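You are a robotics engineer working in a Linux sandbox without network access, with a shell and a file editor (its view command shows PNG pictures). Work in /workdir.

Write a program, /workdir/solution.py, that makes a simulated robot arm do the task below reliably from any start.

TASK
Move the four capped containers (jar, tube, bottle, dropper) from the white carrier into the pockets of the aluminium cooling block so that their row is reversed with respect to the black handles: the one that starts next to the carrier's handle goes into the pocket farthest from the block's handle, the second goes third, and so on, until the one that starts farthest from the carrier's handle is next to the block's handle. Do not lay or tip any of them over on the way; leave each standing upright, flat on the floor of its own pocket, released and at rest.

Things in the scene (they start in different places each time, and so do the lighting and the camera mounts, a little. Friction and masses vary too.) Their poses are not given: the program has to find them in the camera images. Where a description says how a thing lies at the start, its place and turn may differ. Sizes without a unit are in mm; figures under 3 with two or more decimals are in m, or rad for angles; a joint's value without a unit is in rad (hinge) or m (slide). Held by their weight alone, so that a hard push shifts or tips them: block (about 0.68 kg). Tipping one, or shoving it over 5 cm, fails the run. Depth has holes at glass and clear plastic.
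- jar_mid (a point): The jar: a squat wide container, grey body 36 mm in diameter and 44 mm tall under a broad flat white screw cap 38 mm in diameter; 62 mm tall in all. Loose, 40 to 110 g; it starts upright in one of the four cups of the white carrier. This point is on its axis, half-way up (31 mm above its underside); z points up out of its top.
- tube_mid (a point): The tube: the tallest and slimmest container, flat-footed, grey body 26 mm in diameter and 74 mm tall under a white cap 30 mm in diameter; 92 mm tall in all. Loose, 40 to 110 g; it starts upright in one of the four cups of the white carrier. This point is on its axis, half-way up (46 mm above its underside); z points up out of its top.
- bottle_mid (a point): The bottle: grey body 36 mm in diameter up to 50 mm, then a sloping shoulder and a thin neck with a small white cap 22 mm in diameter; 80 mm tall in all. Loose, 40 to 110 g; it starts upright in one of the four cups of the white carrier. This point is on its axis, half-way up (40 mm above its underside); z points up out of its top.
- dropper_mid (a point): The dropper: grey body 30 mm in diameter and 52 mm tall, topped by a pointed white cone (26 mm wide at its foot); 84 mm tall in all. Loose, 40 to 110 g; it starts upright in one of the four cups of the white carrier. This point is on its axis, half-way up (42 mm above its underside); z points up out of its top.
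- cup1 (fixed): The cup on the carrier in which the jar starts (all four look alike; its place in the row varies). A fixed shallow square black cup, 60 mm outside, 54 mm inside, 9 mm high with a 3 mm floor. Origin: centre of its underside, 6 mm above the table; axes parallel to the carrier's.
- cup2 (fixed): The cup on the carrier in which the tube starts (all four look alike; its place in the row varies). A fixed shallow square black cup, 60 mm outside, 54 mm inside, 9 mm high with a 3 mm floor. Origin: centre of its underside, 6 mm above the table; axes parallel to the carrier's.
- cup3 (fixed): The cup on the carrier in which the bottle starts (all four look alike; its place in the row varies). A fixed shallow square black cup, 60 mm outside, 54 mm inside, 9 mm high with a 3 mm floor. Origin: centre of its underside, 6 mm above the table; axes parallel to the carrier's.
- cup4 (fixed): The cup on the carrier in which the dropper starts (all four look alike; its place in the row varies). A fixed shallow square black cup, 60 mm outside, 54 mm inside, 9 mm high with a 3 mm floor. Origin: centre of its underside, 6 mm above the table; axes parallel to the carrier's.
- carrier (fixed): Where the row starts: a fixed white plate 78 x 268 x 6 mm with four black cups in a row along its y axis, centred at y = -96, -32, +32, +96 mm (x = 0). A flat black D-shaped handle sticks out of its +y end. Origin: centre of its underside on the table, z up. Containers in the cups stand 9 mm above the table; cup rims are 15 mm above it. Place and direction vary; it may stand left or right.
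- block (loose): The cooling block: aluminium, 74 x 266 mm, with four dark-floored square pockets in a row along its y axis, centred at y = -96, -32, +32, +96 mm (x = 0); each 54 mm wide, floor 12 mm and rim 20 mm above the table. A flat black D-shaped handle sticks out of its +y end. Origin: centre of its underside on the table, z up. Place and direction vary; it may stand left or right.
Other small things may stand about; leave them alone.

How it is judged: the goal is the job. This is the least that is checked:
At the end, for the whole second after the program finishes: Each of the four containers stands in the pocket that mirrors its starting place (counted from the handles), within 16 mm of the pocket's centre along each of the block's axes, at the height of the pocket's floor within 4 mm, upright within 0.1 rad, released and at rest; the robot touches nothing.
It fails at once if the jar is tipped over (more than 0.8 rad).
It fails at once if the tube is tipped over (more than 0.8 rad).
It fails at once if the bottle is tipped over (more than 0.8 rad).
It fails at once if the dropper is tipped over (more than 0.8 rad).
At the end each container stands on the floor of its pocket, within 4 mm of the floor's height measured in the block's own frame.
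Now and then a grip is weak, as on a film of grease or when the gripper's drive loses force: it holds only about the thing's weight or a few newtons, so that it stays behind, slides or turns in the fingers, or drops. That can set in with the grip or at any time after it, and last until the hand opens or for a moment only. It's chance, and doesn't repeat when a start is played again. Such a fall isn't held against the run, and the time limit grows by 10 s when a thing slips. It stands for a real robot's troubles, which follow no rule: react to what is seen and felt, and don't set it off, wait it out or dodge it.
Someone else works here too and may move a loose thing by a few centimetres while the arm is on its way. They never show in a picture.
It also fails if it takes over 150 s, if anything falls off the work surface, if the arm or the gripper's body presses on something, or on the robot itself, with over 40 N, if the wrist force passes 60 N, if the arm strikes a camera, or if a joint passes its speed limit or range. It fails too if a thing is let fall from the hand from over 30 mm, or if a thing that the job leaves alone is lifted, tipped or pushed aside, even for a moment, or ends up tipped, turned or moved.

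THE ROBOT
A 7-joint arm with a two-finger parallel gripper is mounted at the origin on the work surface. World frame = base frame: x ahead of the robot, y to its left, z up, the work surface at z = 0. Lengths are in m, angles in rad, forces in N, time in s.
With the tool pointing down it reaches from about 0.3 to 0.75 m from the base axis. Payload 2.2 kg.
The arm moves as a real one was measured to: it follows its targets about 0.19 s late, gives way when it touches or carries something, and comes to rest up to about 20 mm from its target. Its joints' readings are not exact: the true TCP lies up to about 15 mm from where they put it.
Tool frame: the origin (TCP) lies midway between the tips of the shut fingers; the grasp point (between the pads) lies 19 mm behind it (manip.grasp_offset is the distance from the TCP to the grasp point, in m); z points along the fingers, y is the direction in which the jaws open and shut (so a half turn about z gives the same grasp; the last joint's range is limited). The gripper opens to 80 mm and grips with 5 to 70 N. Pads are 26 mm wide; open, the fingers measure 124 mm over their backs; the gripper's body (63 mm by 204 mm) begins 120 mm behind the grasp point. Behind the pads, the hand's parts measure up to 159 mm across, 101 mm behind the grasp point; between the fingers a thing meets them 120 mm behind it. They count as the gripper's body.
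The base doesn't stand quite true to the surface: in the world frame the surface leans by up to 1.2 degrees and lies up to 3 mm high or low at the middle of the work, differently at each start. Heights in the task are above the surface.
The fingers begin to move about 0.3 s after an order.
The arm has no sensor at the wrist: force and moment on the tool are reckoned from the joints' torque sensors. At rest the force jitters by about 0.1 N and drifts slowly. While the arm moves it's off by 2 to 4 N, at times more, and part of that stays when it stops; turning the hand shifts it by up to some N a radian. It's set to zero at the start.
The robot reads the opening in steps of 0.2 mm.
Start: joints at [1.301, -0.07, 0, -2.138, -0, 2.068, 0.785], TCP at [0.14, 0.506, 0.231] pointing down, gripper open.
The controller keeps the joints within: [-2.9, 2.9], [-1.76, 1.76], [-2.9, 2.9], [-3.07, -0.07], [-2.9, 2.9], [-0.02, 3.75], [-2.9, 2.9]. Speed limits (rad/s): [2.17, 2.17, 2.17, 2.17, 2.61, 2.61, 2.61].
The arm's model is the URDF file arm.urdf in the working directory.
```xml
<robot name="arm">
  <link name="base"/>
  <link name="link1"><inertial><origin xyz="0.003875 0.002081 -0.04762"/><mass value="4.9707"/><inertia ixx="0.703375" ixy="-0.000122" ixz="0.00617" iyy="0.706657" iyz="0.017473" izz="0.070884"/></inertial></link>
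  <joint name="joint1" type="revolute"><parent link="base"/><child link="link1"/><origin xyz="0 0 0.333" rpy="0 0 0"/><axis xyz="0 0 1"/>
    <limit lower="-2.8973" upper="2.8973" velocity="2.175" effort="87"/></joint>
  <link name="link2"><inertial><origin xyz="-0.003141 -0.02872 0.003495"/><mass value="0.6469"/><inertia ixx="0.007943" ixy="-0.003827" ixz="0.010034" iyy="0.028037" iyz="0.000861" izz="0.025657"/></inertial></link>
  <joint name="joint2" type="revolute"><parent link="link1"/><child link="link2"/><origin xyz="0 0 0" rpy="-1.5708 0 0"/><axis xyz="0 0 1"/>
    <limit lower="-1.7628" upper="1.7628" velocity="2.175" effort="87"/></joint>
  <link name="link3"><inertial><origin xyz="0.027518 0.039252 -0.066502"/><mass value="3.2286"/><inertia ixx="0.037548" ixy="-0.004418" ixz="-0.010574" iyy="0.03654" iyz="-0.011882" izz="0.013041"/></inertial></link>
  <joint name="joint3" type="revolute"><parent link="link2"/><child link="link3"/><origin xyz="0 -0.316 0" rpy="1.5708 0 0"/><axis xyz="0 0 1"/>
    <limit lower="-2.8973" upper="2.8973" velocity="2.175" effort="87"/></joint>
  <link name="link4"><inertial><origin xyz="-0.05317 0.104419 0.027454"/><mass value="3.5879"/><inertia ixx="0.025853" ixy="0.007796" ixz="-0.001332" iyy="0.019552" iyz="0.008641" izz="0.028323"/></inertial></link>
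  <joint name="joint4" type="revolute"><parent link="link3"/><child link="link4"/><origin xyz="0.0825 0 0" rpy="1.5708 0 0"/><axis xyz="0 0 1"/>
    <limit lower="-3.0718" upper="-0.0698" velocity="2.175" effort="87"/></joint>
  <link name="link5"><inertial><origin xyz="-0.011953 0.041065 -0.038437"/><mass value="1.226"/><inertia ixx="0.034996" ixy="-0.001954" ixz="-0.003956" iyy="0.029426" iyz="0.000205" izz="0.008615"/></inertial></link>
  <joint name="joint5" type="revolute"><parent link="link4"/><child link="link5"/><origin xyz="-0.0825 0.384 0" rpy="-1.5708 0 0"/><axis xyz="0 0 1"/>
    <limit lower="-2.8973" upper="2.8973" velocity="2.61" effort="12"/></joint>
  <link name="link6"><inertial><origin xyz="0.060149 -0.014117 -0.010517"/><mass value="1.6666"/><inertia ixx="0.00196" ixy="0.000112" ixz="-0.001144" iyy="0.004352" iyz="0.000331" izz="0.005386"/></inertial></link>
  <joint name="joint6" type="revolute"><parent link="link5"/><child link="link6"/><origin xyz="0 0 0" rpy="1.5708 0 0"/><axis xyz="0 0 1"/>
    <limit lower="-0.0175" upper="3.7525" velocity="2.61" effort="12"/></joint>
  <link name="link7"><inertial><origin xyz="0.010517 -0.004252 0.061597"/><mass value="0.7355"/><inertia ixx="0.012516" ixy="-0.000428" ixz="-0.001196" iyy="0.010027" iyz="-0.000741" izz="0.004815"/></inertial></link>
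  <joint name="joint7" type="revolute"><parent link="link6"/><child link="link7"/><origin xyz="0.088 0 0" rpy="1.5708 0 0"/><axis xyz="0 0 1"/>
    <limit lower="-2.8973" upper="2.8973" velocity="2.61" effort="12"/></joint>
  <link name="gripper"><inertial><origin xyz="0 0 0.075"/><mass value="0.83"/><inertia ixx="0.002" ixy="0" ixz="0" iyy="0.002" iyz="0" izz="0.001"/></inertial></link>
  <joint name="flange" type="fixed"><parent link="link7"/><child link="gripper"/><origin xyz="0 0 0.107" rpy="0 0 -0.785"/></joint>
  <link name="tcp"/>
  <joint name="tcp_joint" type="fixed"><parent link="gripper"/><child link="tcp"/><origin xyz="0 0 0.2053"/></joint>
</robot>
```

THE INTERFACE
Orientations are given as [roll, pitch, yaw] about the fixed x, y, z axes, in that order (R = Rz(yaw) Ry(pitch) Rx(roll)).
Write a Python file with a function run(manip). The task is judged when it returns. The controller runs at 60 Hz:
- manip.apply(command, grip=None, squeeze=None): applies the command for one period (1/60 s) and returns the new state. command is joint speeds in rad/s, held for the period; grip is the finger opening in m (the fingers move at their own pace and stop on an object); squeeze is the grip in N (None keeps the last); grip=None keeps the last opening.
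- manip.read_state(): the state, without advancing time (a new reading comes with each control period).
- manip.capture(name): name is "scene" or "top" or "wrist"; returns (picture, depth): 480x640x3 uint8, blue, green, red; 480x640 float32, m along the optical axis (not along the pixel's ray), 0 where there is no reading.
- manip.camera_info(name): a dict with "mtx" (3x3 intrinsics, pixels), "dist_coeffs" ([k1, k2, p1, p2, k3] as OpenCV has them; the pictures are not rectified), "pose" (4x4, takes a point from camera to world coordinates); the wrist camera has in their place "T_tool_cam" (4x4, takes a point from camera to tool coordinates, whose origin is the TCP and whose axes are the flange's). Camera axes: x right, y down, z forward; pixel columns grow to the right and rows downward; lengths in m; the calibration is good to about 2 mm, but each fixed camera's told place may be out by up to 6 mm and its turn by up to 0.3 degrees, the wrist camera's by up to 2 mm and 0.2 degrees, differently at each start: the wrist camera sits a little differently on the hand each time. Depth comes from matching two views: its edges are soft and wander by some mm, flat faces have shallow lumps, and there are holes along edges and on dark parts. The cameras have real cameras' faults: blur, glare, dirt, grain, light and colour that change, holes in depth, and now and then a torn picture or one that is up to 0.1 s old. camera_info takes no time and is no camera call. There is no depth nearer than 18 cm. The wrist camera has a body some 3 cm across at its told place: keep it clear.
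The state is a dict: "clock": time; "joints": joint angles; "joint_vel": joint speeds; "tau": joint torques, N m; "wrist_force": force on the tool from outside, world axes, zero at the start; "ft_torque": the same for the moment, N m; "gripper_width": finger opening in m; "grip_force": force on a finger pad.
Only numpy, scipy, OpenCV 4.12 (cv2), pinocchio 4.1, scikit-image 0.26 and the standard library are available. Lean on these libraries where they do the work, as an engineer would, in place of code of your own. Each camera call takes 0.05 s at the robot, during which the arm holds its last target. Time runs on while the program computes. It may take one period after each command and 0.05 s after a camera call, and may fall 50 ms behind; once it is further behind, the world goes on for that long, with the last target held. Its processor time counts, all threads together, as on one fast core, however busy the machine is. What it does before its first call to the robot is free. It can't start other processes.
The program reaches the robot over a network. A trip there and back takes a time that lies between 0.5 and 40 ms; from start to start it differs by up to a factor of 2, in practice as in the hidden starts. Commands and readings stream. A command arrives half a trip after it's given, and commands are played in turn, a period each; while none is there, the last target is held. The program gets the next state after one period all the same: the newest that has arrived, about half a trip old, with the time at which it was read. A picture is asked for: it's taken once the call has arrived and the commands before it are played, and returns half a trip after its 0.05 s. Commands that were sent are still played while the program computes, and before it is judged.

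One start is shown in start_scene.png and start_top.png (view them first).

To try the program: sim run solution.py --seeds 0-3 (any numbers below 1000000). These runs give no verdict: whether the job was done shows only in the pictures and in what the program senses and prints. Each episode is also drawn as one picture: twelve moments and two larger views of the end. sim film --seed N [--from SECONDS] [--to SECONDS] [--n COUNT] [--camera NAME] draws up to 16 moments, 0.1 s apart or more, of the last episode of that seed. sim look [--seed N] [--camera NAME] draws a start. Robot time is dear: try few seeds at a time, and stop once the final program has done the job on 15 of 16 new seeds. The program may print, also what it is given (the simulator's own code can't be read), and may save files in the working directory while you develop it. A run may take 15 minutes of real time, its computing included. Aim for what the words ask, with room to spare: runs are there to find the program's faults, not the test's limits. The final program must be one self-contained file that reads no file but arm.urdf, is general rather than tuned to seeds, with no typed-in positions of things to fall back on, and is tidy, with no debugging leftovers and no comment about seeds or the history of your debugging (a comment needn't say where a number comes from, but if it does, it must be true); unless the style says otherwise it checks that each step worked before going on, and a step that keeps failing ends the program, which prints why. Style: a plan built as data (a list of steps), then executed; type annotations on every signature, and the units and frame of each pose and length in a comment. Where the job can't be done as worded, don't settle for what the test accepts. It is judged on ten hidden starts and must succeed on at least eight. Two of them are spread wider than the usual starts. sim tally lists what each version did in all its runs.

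View /workdir/start_scene.png

View /workdir/start_top.png

```bash
cd /workdir; ls -la; sim --help; nproc; python3 --version; cat arm.urdf | head -5
```

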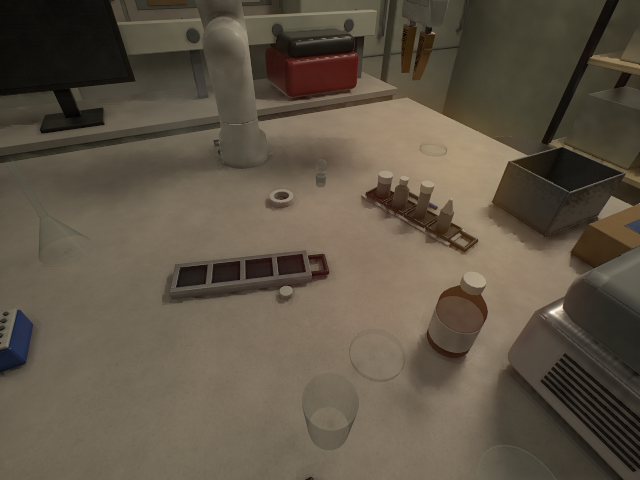

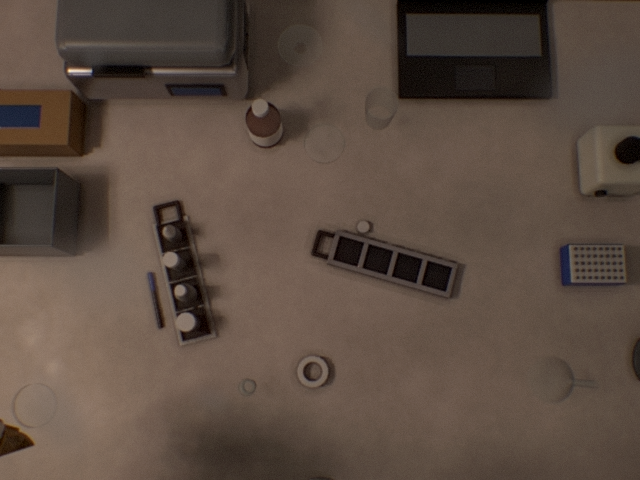

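```text
total 732
drwxr-xr-x  3 agent agent   4096 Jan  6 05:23 .
drwxr-xr-x 23 root  root    4096 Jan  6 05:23 ..
-rw-r--r--  1 agent agent   3568 Jan  1  1970 arm.urdf
drwxr-xr-x  2 agent agent   4096 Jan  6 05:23 pics
-rw-r--r--  1 agent agent 321360 Jan  1  1970 start_scene.png
-rw-r--r--  1 agent agent 408403 Jan  1  1970 start_top.png
usage: sim [-h] {run,look,film,tally} ...

positional arguments:
  {run,look,film,tally}

options:
  -h, --help            show this help message and exit
4
Python 3.13.15
<robot name="arm">
  <link name="base"/>
  <link name="link1"><inertial><origin xyz="0.003875 0.002081 -0.04762"/><mass value="4.9707"/><inertia ixx="0.703375" ixy="-0.000122" ixz="0.00617" iyy="0.706657" iyz="0.017473" izz="0.070884"/></inertial></link>
  <joint name="joint1" type="revolute"><parent link="base"/><child link="link1"/><origin xyz="0 0 0.333" rpy="0 0 0"/><axis xyz="0 0 1"/>
    <limit lower="-2.8973" upper="2.8973" velocity="2.175" effort="87"/></joint>
```

```bash
cd /workdir; sim run --help; sim look --help; sim film --help; sim tally --help; ls pics; for s in 1 2 3 4 5 6; do sim look --seed $s --camera top; done; ls pics
```

```text
usage: sim run [-h] [--seeds SEEDS] [--film] program

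positional arguments:
  program

options:
  -h, --help     show this help message and exit
  --seeds SEEDS
  --film
usage: sim look [-h] [--seed SEED] [--camera CAMERA]

options:
  -h, --help       show this help message and exit
  --seed SEED
  --camera CAMERA
usage: sim film [-h] [--seed SEED] [--from START] [--to STOP] [--n N]
                [--camera CAMERA]

options:
  -h, --help       show this help message and exit
  --seed SEED
  --from START
  --to STOP
  --n N
  --camera CAMERA
usage: sim tally [-h] [program]

positional arguments:
  program

options:
  -h, --help  show this help message and exit
picture: /workdir/pics/look_1.png
picture: /workdir/pics/look_2.png
picture: /workdir/pics/look_3.png
picture: /workdir/pics/look_4.png
picture: /workdir/pics/look_5.png
picture: /workdir/pics/look_6.png
look_1.png
look_2.png
look_3.png
look_4.png
look_5.png
look_6.png
```

```bash
cd /workdir; python3 -c "
import cv2,numpy as np
im=[cv2.imread(f'pics/look_{i}.png') for i in range(1,7)]
print(im[0].shape)
cv2.imwrite('m.png',np.vstack([np.hstack(im[:3]),np.hstack(im[3:])]))"
```

View /workdir/m.png

```text
(480, 640, 3)
```

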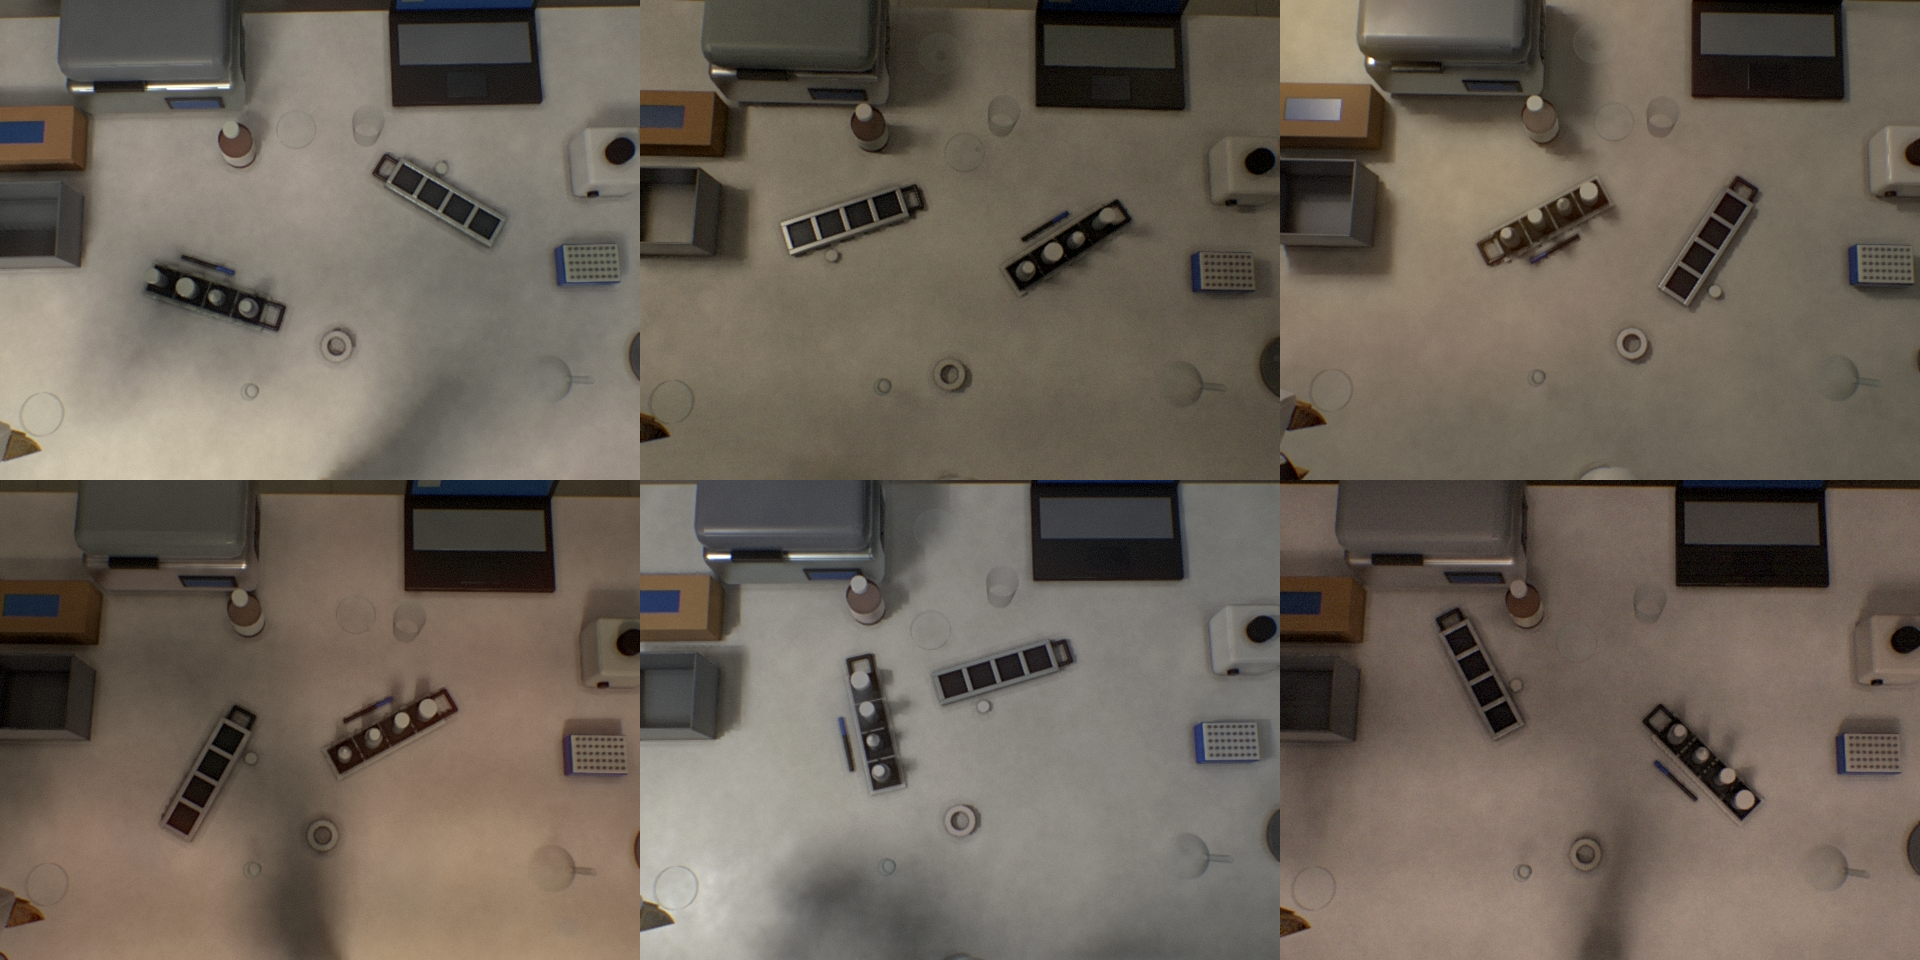

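```bash
cd /workdir; mkdir -p data; cat > probe0.py <<'E'
import numpy as np, pickle, time, os
def run(manip):
    d={}
    for n in ['top','scene','wrist']:
        d[n]=[manip.capture(n) for _ in range(3)]
        d[n+'_info']=manip.camera_info(n)
    d['state']=manip.read_state()
    k=len([f for f in os.listdir('data') if f.startswith('s0_')])
    pickle.dump(d,open(f'data/s0_{k}.pkl','wb'))
    if k==0:
        print(d['top_info'],d['scene_info'],d['wrist_info'],d['state'],manip.grasp_offset, [a for a in dir(manip) if a[0]!='_'])
E
time sim run probe0.py --seeds 0; ls data
```

```text
seed 0: ran (1.82 s)
  peaks (forces smoothed over 0.04 s; joint_speed as a share of its limit): {'wrist_N': 0.03, 'joint_speed': 0.0}
  printed:
    {'mtx': array([[608.4       ,   0.        , 325.63333333],
           [  0.        , 608.4       , 259.5       ],
           [  0.        ,   0.        ,   1.        ]]), 'dist_coeffs': array([-0.0055,  0.    ,  0.    ,  0.    ,  0.    ]), 'pose': array([[-0.00731158, -0.98635649,  0.16446097,  0.31112842],
           [-0.99992747,  0.00878581,  0.00823833, -0.0292177 ],
           [-0.00957085, -0.1643888 , -0.98634919,  1.28276218],
           [ 0.        ,  0.        ,  0.        ,  1.        ]])} {'mtx': array([[336.71111111,   0.        , 319.5       ],
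           [  0.        , 336.71111111, 239.5       ],
           [  0.        ,   0.        ,   1.        ]]), 'dist_coeffs': array([ 0.003 , -0.0001,  0.    ,  0.    ,  0.    ]), 'pose': array([[ 0.42513727,  0.58281158, -0.69252362,  0.98738456],
           [ 0.90502305, -0.26201311,  0.33508568, -0.2400961 ],
           [ 0.01384155, -0.76920725, -0.63884945,  0.50710822],
           [ 0.        ,  0.        ,  0.        ,  1.        ]])} {'mtx': array([[432.06,   0.  , 321.39],
           [  0.  , 431.51, 242.67],
           [  0.  ,   0.  ,   1.  ]]), 'dist_coeffs': array([-0.05527,  0.06271, -0.00089,  0.00088, -0.02046]), 'T_tool_cam': array([[ 9.75063093e-04, -9.64860526e-01, -2.62760754e-01,
             7.78793887e-02],
           [ 9.99998938e-01,  1.22543146e-03, -7.88962526e-04,
             2.46014420e-03],
           [ 1.08323409e-03, -2.62759706e-01,  9.64860696e-01,
            -1.85559781e-01],
           [ 0.00000000e+00,  0.00000000e+00,  0.00000000e+00,
             1.00000000e+00]])} {'clock': 0.525, 'joints': array([ 1.30099501e+00, -6.41833016e-02,  1.58457091e-06, -2.13783549e+00,
            1.08880490e-05,  2.06792394e+00,  7.84989266e-01]), 'joint_vel': array([-0.00029832, -0.00038799, -0.00031789, -0.00013029, -0.00253989,
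            0.00071593,  0.00053428]), 'tau': array([ -0.09723943, -29.28057187,  -0.16194027,  23.16302934,
             0.53926114,   2.55033965,   0.05677502]), 'wrist_force': array([-0.03744304, -0.13133026, -0.08529217]), 'ft_torque': array([-0.02898283,  0.0018626 ,  0.00923345]), 'grip_force': 0.0, 'gripper_width': 0.080496} 0.0189 ['Unreachable', 'apply', 'camera_info', 'capture', 'grasp_offset', 'read_state']
1 run
s0_0.pkl

real	0m4.830s
user	0m0.017s
sys	0m0.004s
```

```bash
cd /workdir; sim run probe0.py --seeds 1-11 | grep -v peaks; cat > viz.py <<'E'
import pickle,cv2,numpy as np
def cloud(depth,info,T=None):
    K=info['mtx'];u,v=np.meshgrid(np.arange(640.),np.arange(480.))
    n=cv2.undistortPoints(np.stack([u,v],-1).reshape(-1,1,2),K,info['dist_coeffs']).reshape(480,640,2)
    P=np.dstack([n*depth[...,None],depth])
    T=info['pose'] if T is None else T
    return P@T[:3,:3].T+T[:3,3]
def col(z,lo,hi,valid):
    c=cv2.applyColorMap(np.clip((z-lo)/(hi-lo)*255,0,255).astype(np.uint8),cv2.COLORMAP_TURBO);c[~valid]=0;return c
if __name__=='__main__':
    d=pickle.load(open('data/s0_0.pkl','rb'))
    rows=[]
    for n in ['top','scene']:
        im,dp=d[n][0];P=cloud(dp,d[n+'_info'])
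        rows.append(np.hstack([im,col(P[...,2],-.02,.1,dp>0)]))
    im,dp=d['wrist'][0]
    rows.append(np.hstack([im,col(dp,.15,.6,dp>0)]))
    cv2.imwrite('m.png',np.vstack(rows))
E
python3 viz.py
```

View /workdir/m.png

```text
seed 1: ran (1.87 s)
seed 2: ran (1.89 s)
seed 3: ran (1.82 s)
seed 4: ran (1.83 s)
seed 5: ran (1.89 s)
seed 6: ran (1.86 s)
seed 7: ran (1.85 s)
seed 8: ran (1.89 s)
seed 9: ran (1.84 s)
seed 10: ran (1.83 s)
seed 11: ran (1.89 s)
11 run
```

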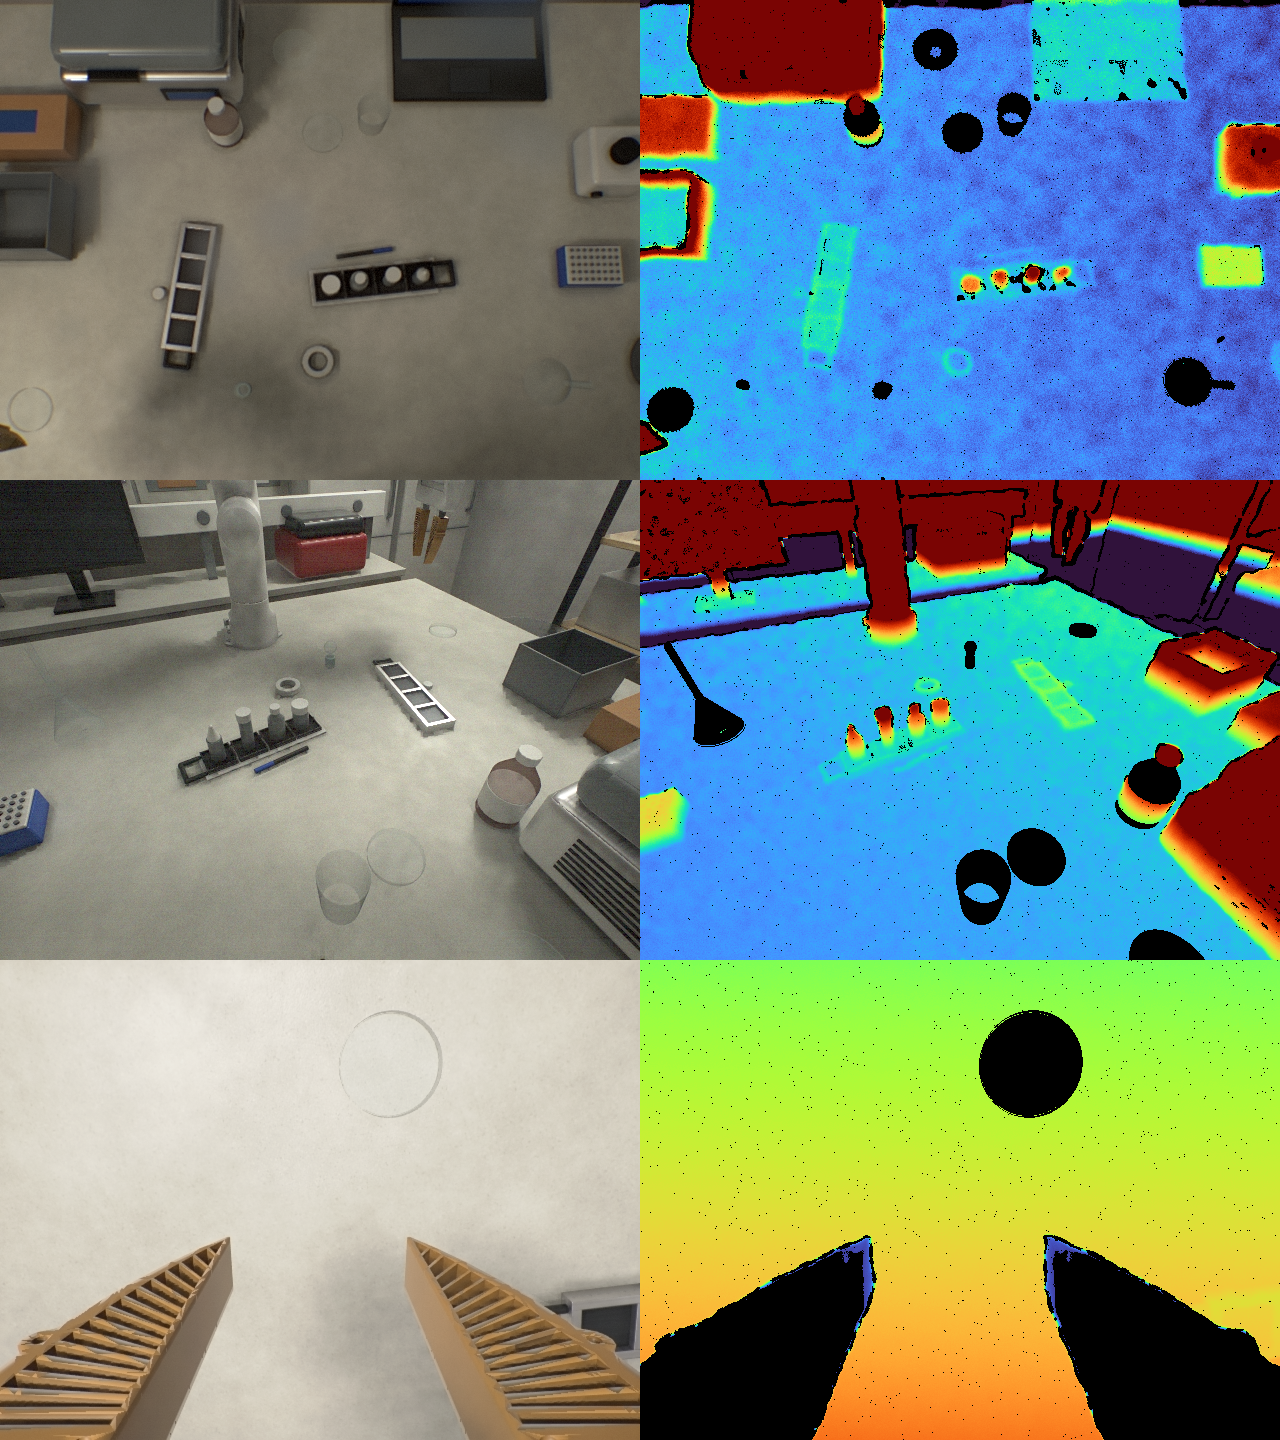

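```bash
cd /workdir; cat > t1.py <<'E'
import pickle,cv2,numpy as np
from viz import *
out=[]
for k in range(12):
    d=pickle.load(open(f'data/s0_{k}.pkl','rb'));info=d['top_info']
    D=np.stack([x[1] for x in d['top']]);dp=D.sum(0)/np.maximum((D>0).sum(0),1)
    P=cloud(dp,info);m=(dp>0)&(P[...,0]>.2)&(P[...,0]<.8)&(abs(P[...,1])<.45)&(abs(P[...,2])<.04)
    p=P[m][::7];A=np.c_[p[:,:2],np.ones(len(p))];w=np.ones(len(p),bool)
    for t in [.015,.008,.005,.004]:
        c=np.linalg.lstsq(A[w],p[w,2],rcond=None)[0];w=abs(A@c-p[:,2])<t
    H=P[...,2]-P[...,:2]@c[:2]-c[2]
    print(k,c.round(4),np.std((A@c-p[:,2])[w]).round(4), np.std((D[0]-D[1])[m&(D[0]>0)&(D[1]>0)]))
    out.append(np.hstack([d['top'][0][0][100:400,100:540],col(H,-.01,.1,dp>0)[100:400,100:540]]))
cv2.imwrite('m.png',np.vstack([np.hstack(out[i:i+2]) for i in range(0,12,2)]))
E
python3 t1.py
```

View /workdir/m.png

```text
0 [-0.0022  0.0129  0.0022] 0.0019 0.0041590286
1 [ 0.0063  0.0142 -0.001 ] 0.0019 0.0042534675
2 [-0.019   0.0037  0.0078] 0.0019 0.0043604746
3 [-0.0138 -0.004   0.0006] 0.0019 0.004338552
4 [ 0.0188  0.0024 -0.0062] 0.0019 0.0042812647
5 [-0.0009  0.0177 -0.0088] 0.0019 0.0043672086
6 [-0.0152 -0.0011  0.0159] 0.0019 0.0041780034
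7 [-0.0076 -0.0014  0.0058] 0.0019 0.004266745
8 [ 0.0123  0.0165 -0.0071] 0.0019 0.0042444803
9 [-0.0133 -0.0079  0.0022] 0.0019 0.0044462
10 [-0.0164  0.0105  0.0057] 0.0019 0.004367587
11 [ 0.0045 -0.0072 -0.0041] 0.0019 0.0044826935
```

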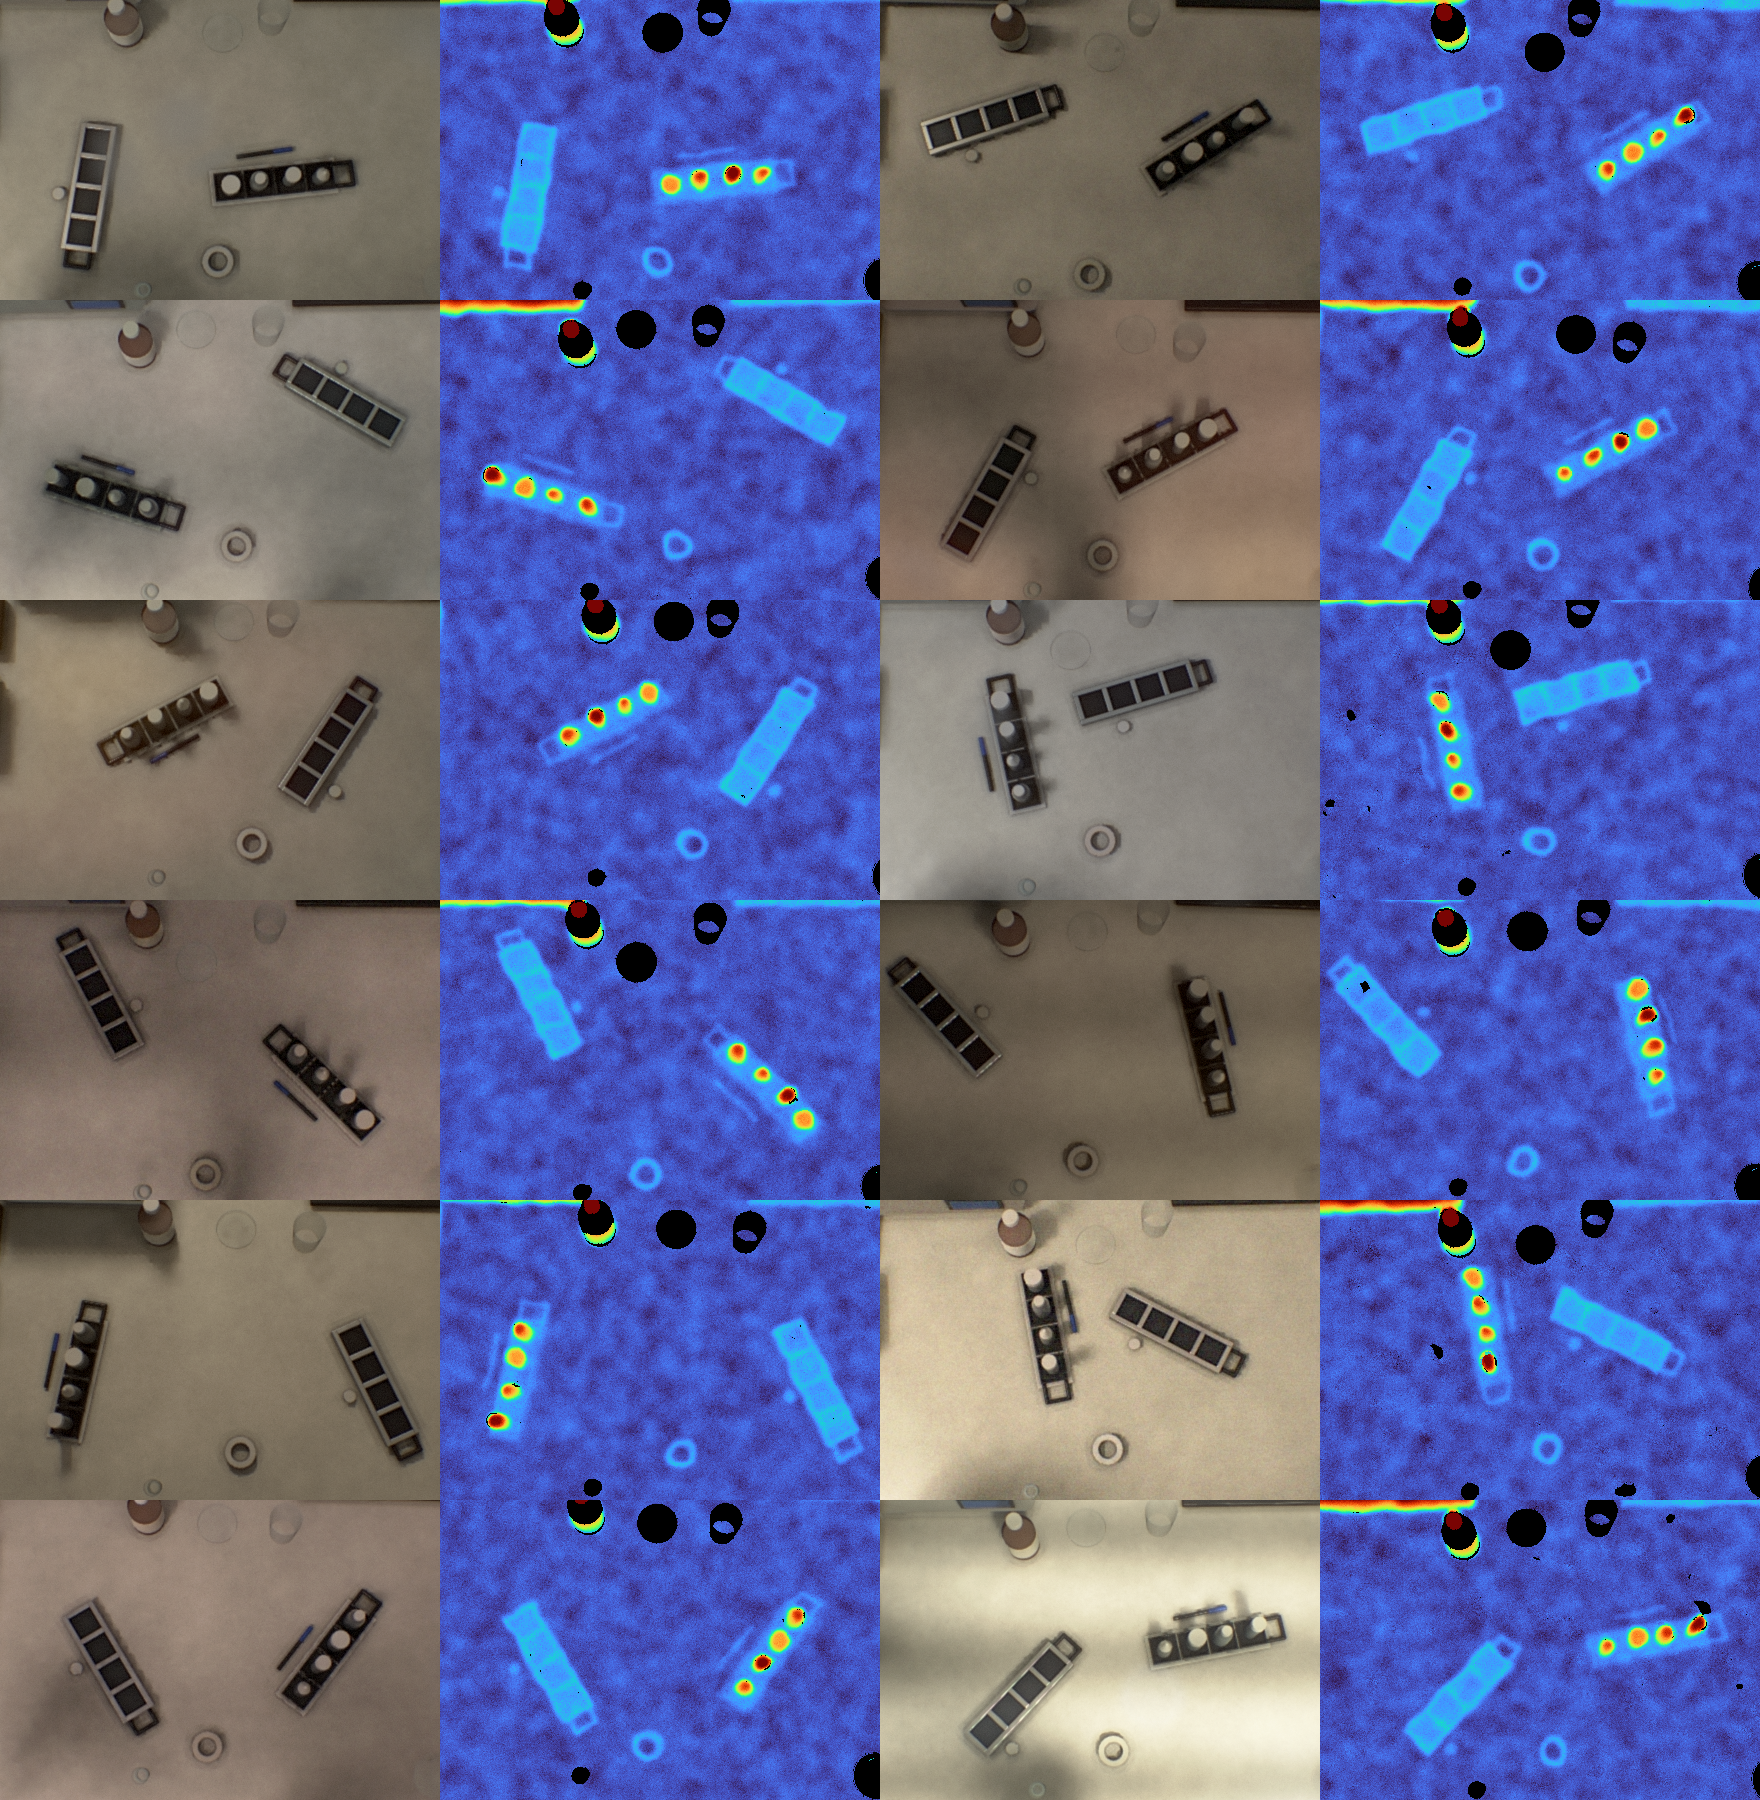

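```bash
cd /workdir; cat > core0.py <<'E'
import cv2, numpy as np, pinocchio as pin
from scipy import ndimage, optimize
cv2.setNumThreads(1)
DT=1/60
ROW=np.array([.096,.032,-.032,-.096])
def rot2(a): return np.array([[np.cos(a),-np.sin(a)],[np.sin(a),np.cos(a)]])
_rays={}
def rays(info):
    key=info['mtx'].tobytes()
    if key not in _rays:
        u,v=np.meshgrid(np.arange(640,dtype=np.float32),np.arange(480,dtype=np.float32))
        n=cv2.undistortPoints(np.dstack([u,v]).reshape(-1,1,2),info['mtx'],info['dist_coeffs']).reshape(480,640,2)
        _rays[key]=np.dstack([n,np.ones((480,640),np.float32)])
    return _rays[key]
class View:
    def __init__(s,im,dp,info,T):
        s.im,s.dp,s.info,s.T=im,dp,info,T
        s.grey=cv2.cvtColor(im,cv2.COLOR_BGR2GRAY).astype(np.float32)
        P=(rays(info)*dp[...,None])@T[:3,:3].T.astype(np.float32)+T[:3,3].astype(np.float32)
        s.P=P;s.ok=dp>0
        p=P[::5,::5][s.ok[::5,::5]];p=p[(abs(p[:,2])<.045)&(np.hypot(p[:,0],p[:,1])<.85)&(p[:,0]>.1)]
        A=np.c_[p[:,:2],np.ones(len(p))];c=np.array([0,0,np.median(p[:,2])])
        for t in [.012,.008,.005,.004,.003,.003]:
            w=abs(A@c-p[:,2])<t;c=np.linalg.lstsq(A[w],p[w,2],rcond=None)[0]
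        s.c=c;n=np.array([-c[0],-c[1],1]);s.n=n/np.linalg.norm(n)
        s.h=((P[...,2]-P[...,:2]@c[:2]-c[2])*s.n[2]).astype(np.float32)
        s.xy=P[...,:2]-s.h[...,None]*s.n[:2]
    def world(s,xy,h):
        xy=np.asarray(xy)
        return np.concatenate([xy,(xy@s.c[:2]+s.c[2])[...,None]],-1)+np.asarray(h)[...,None]*s.n
    def pix(s,W):
        p=(W-s.T[:3,3])@s.T[:3,:3];x,y=p[...,0]/p[...,2],p[...,1]/p[...,2]
        k1,k2,p1,p2,k3=s.info['dist_coeffs'];r=np.minimum(x*x+y*y,1.2);f=1+r*(k1+r*(k2+r*k3));K=s.info['mtx']
        return (K[0,0]*(x*f+2*p1*x*y+p2*(r+2*x*x))+K[0,2]).astype(np.float32),(K[1,1]*(y*f+p1*(r+2*y*y)+2*p2*x*y)+K[1,2]).astype(np.float32)
    def ortho(s,layer,xy,h,fill=np.nan):
        u,v=s.pix(s.world(xy,h));return cv2.remap(layer,u,v,cv2.INTER_LINEAR,borderMode=cv2.BORDER_CONSTANT,borderValue=fill)
def grid(xs,ys): return np.stack(np.meshgrid(xs,ys,indexing='ij'),-1)
def box(p,hx,hy,cy=0): return (abs(p[...,0])<hx)&(abs(p[...,1]-cy)<hy)
def coarse(v):
    res=.004;G=grid(np.arange(.1,.92,res),np.arange(-.6,.6,res))
    hh=np.where(v.ok,v.h,np.nan).astype(np.float32)
    low=np.nan_to_num(v.ortho(hh,G,.012))
    tall=np.nan_to_num(v.ortho(hh,G,.06),nan=0.0)
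    g=v.ortho(cv2.GaussianBlur(v.grey,(0,0),.8),G,.012,128.)
    bg=cv2.blur(cv2.morphologyEx(g,cv2.MORPH_CLOSE,np.ones((25,25))),(9,9));dark=1-g/bg
    k=np.arange(-40,41)*res;KG=grid(k,k);best={}
    for a in np.radians(np.arange(0,180,3)):
        p=KG@rot2(a)
        yr=np.min(abs(p[...,1,None]-ROW),-1)
        m=box(p,.055,.15).astype(np.float32)
        tb=box(p,.037,.133)*.016
        tc=(np.hypot(p[...,0],yr)<.016)*1.
        for name,img,t in [('block',np.clip(low,0,.04)/.016,tb/.016),('carrier',np.clip((tall-.02)/.03,0,1),tc)]:
            t=t.astype(np.float32);img=img.astype(np.float32)
            sc=(2*cv2.filter2D(img,-1,t)-cv2.filter2D(img*img,-1,m))/(t*t).sum()
            i=np.unravel_index(sc.argmax(),sc.shape)
            if sc[i]>best.get(name,(-9,))[0]: best[name]=(sc[i],G[i],a)
    out={}
    for name,(sc,c,a) in best.items():
        hp=grid(np.arange(-.028,.029,.004),np.arange(.14,.176,.004)).reshape(-1,2)
        dd=[ndimage.map_coordinates(dark,((c+hp@rot2(b).T-G[0,0])/res).T,order=1).mean() for b in (a,a+np.pi)]
        out[name]=(c,a if dd[0]>dd[1] else a+np.pi,sc,dd)
    return out
class Arm:
    def __init__(s,manip):
        s.m=manip;s.model=pin.buildModelFromUrdf('arm.urdf');s.data=s.model.createData();s.f=s.model.getFrameId('tcp')
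        s.st=manip.read_state();s.cmd=np.array(s.st['joints']);s.ref=s.cmd.copy();s.bias=np.zeros(7);s.log=[];s.tag=''
    def fk(s,q):
        pin.framesForwardKinematics(s.model,s.data,q);return s.data.oMf[s.f].homogeneous.copy()
    def ik(s,T,q,n=3):
        q=q.copy()
        for _ in range(n):
            C=s.fk(q);e=np.r_[T[:3,3]-C[:3,3],pin.log3(T[:3,:3]@C[:3,:3].T)]
            J=pin.computeFrameJacobian(s.model,s.data,q,s.f,pin.LOCAL_WORLD_ALIGNED);J[:,2]=0
            q+=J.T@np.linalg.solve(J@J.T+1e-5*np.eye(6),e)
        return q
    def tick(s,**k):
        v=np.clip((s.ref+s.bias-s.cmd)/DT,-1.7,1.7);s.cmd+=v*DT;s.st=s.m.apply(v,**k)
        s.log.append(dict(s.st,ref=s.ref.copy(),cmd=s.cmd.copy(),tag=s.tag))
    def move(s,T,dur):
        A=s.fk(s.ref);w=pin.log3(T[:3,:3]@A[:3,:3].T);n=int(dur*60)
        for i in range(1,n+1):
            t=i/n;t=t**3*(10-15*t+6*t*t);C=np.eye(4);C[:3,:3]=pin.exp3(w*t)@A[:3,:3];C[:3,3]=A[:3,3]+t*(T[:3,3]-A[:3,3])
            s.ref=s.ik(C,s.ref);s.tick()
    def wait(s,d,gain=0,**k):
        for _ in range(int(d*60)):
            s.bias+=gain*DT*(s.ref-s.st['joints']);s.tick(**k)
def pose(p,yaw,n=np.array([0,0,1.])):
    z=-n;x=np.array([np.cos(yaw),np.sin(yaw),0]);x-=z*(x@z);x/=np.linalg.norm(x)
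    T=np.eye(4);T[:3,:3]=np.c_[x,np.cross(z,x),z];T[:3,3]=p;return T
def wrap(a): return (a+np.pi)%(2*np.pi)-np.pi
E
cat > t2.py <<'E'
import pickle,time
from core0 import *
for k in range(12):
    d=pickle.load(open(f'data/s0_{k}.pkl','rb'));info=d['top_info']
    D=np.stack([x[1] for x in d['top']]);dp=(D.sum(0)/np.maximum((D>0).sum(0),1)).astype(np.float32)
    t=time.time();v=View(d['top'][0][0],dp,info,info['pose']);o=coarse(v)
    print(k,round(time.time()-t,2),[(n,c.round(3),round(np.degrees(a)),round(float(s),2),np.round(dd,2)) for n,(c,a,s,dd) in o.items()])
    m=v.ok&(v.h>.11)&(v.xy[...,0]<.82)&(abs(v.xy[...,1]-.15)<.12)&(v.xy[...,0]>.6)
    print('   bottle',np.median(v.xy[m],0).round(3),np.percentile(v.h[m],80).round(3))
E
python3 t2.py
```

```text
0 0.5 [('block', array([0.468, 0.268]), 81, 0.86, array([0.49, 0.08], dtype=float32)), ('carrier', array([ 0.476, -0.12 ]), 186, 0.62, array([0.05, 0.57], dtype=float32))]
   bottle [0.806 0.196] 0.15
1 0.48 [('block', array([0.608, 0.248]), 201, 0.88, array([0.04, 0.61], dtype=float32)), ('carrier', array([ 0.556, -0.224]), 216, 0.53, array([0.05, 0.43], dtype=float32))]
   bottle [0.796 0.194] 0.15
2 0.47 [('block', array([ 0.644, -0.264]), 327, 0.88, array([0.07, 0.45], dtype=float32)), ('carrier', array([0.452, 0.256]), 162, 0.52, array([0.45, 0.02], dtype=float32))]
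   bottle [0.764 0.183] 0.151
3 0.48 [('block', array([0.44 , 0.256]), 243, 0.87, array([0.04, 0.59], dtype=float32)), ('carrier', array([ 0.536, -0.124]), 207, 0.57, array([0.02, 0.44], dtype=float32))]
   bottle [0.791 0.177] 0.152
4 0.48 [('block', array([ 0.536, -0.208]), 237, 0.89, array([0.11, 0.52], dtype=float32)), ('carrier', array([0.592, 0.124]), 27, 0.51, array([0.38, 0.02], dtype=float32))]
   bottle [0.789 0.155] 0.15
5 0.47 [('block', array([ 0.668, -0.084]), 195, 0.86, array([0.04, 0.56], dtype=float32)), ('carrier', array([0.536, 0.184]), 282, 0.59, array([0.03, 0.45], dtype=float32))]
   bottle [0.805 0.195] 0.151
6 0.48 [('block', array([0.656, 0.252]), 297, 0.89, array([0.07, 0.56], dtype=float32)), ('carrier', array([ 0.468, -0.24 ]), 315, 0.56, array([0.03, 0.52], dtype=float32))]
   bottle [0.8   0.155] 0.15
7 0.44 [('block', array([0.596, 0.316]), 315, 0.87, array([0.09, 0.61], dtype=float32)), ('carrier', array([ 0.576, -0.236]), 99, 0.44, array([0.4 , 0.09], dtype=float32))]
   bottle [0.776 0.182] 0.15
8 0.44 [('block', array([ 0.484, -0.308]), 117, 0.9, array([0.61, 0.02], dtype=float32)), ('carrier', array([0.468, 0.32 ]), 261, 0.53, array([0.19, 0.51], dtype=float32))]
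   bottle [0.803 0.162] 0.151
9 0.44 [('block', array([ 0.596, -0.156]), 150, 0.9, array([0.54, 0.04], dtype=float32)), ('carrier', array([0.612, 0.12 ]), 99, 0.51, array([0.46, 0.13], dtype=float32))]
   bottle [0.802 0.174] 0.15
10 0.44 [('block', array([0.488, 0.232]), 123, 0.9, array([0.55, 0.05], dtype=float32)), ('carrier', array([ 0.516, -0.236]), 234, 0.52, array([0.07, 0.54], dtype=float32))]
   bottle [0.805 0.158] 0.149
11 0.44 [('block', array([0.436, 0.192]), 225, 0.9, array([0.05, 0.46], dtype=float32)), ('carrier', array([ 0.556, -0.216]), 192, 0.53, array([0.11, 0.38], dtype=float32))]
   bottle [0.78  0.188] 0.147
```

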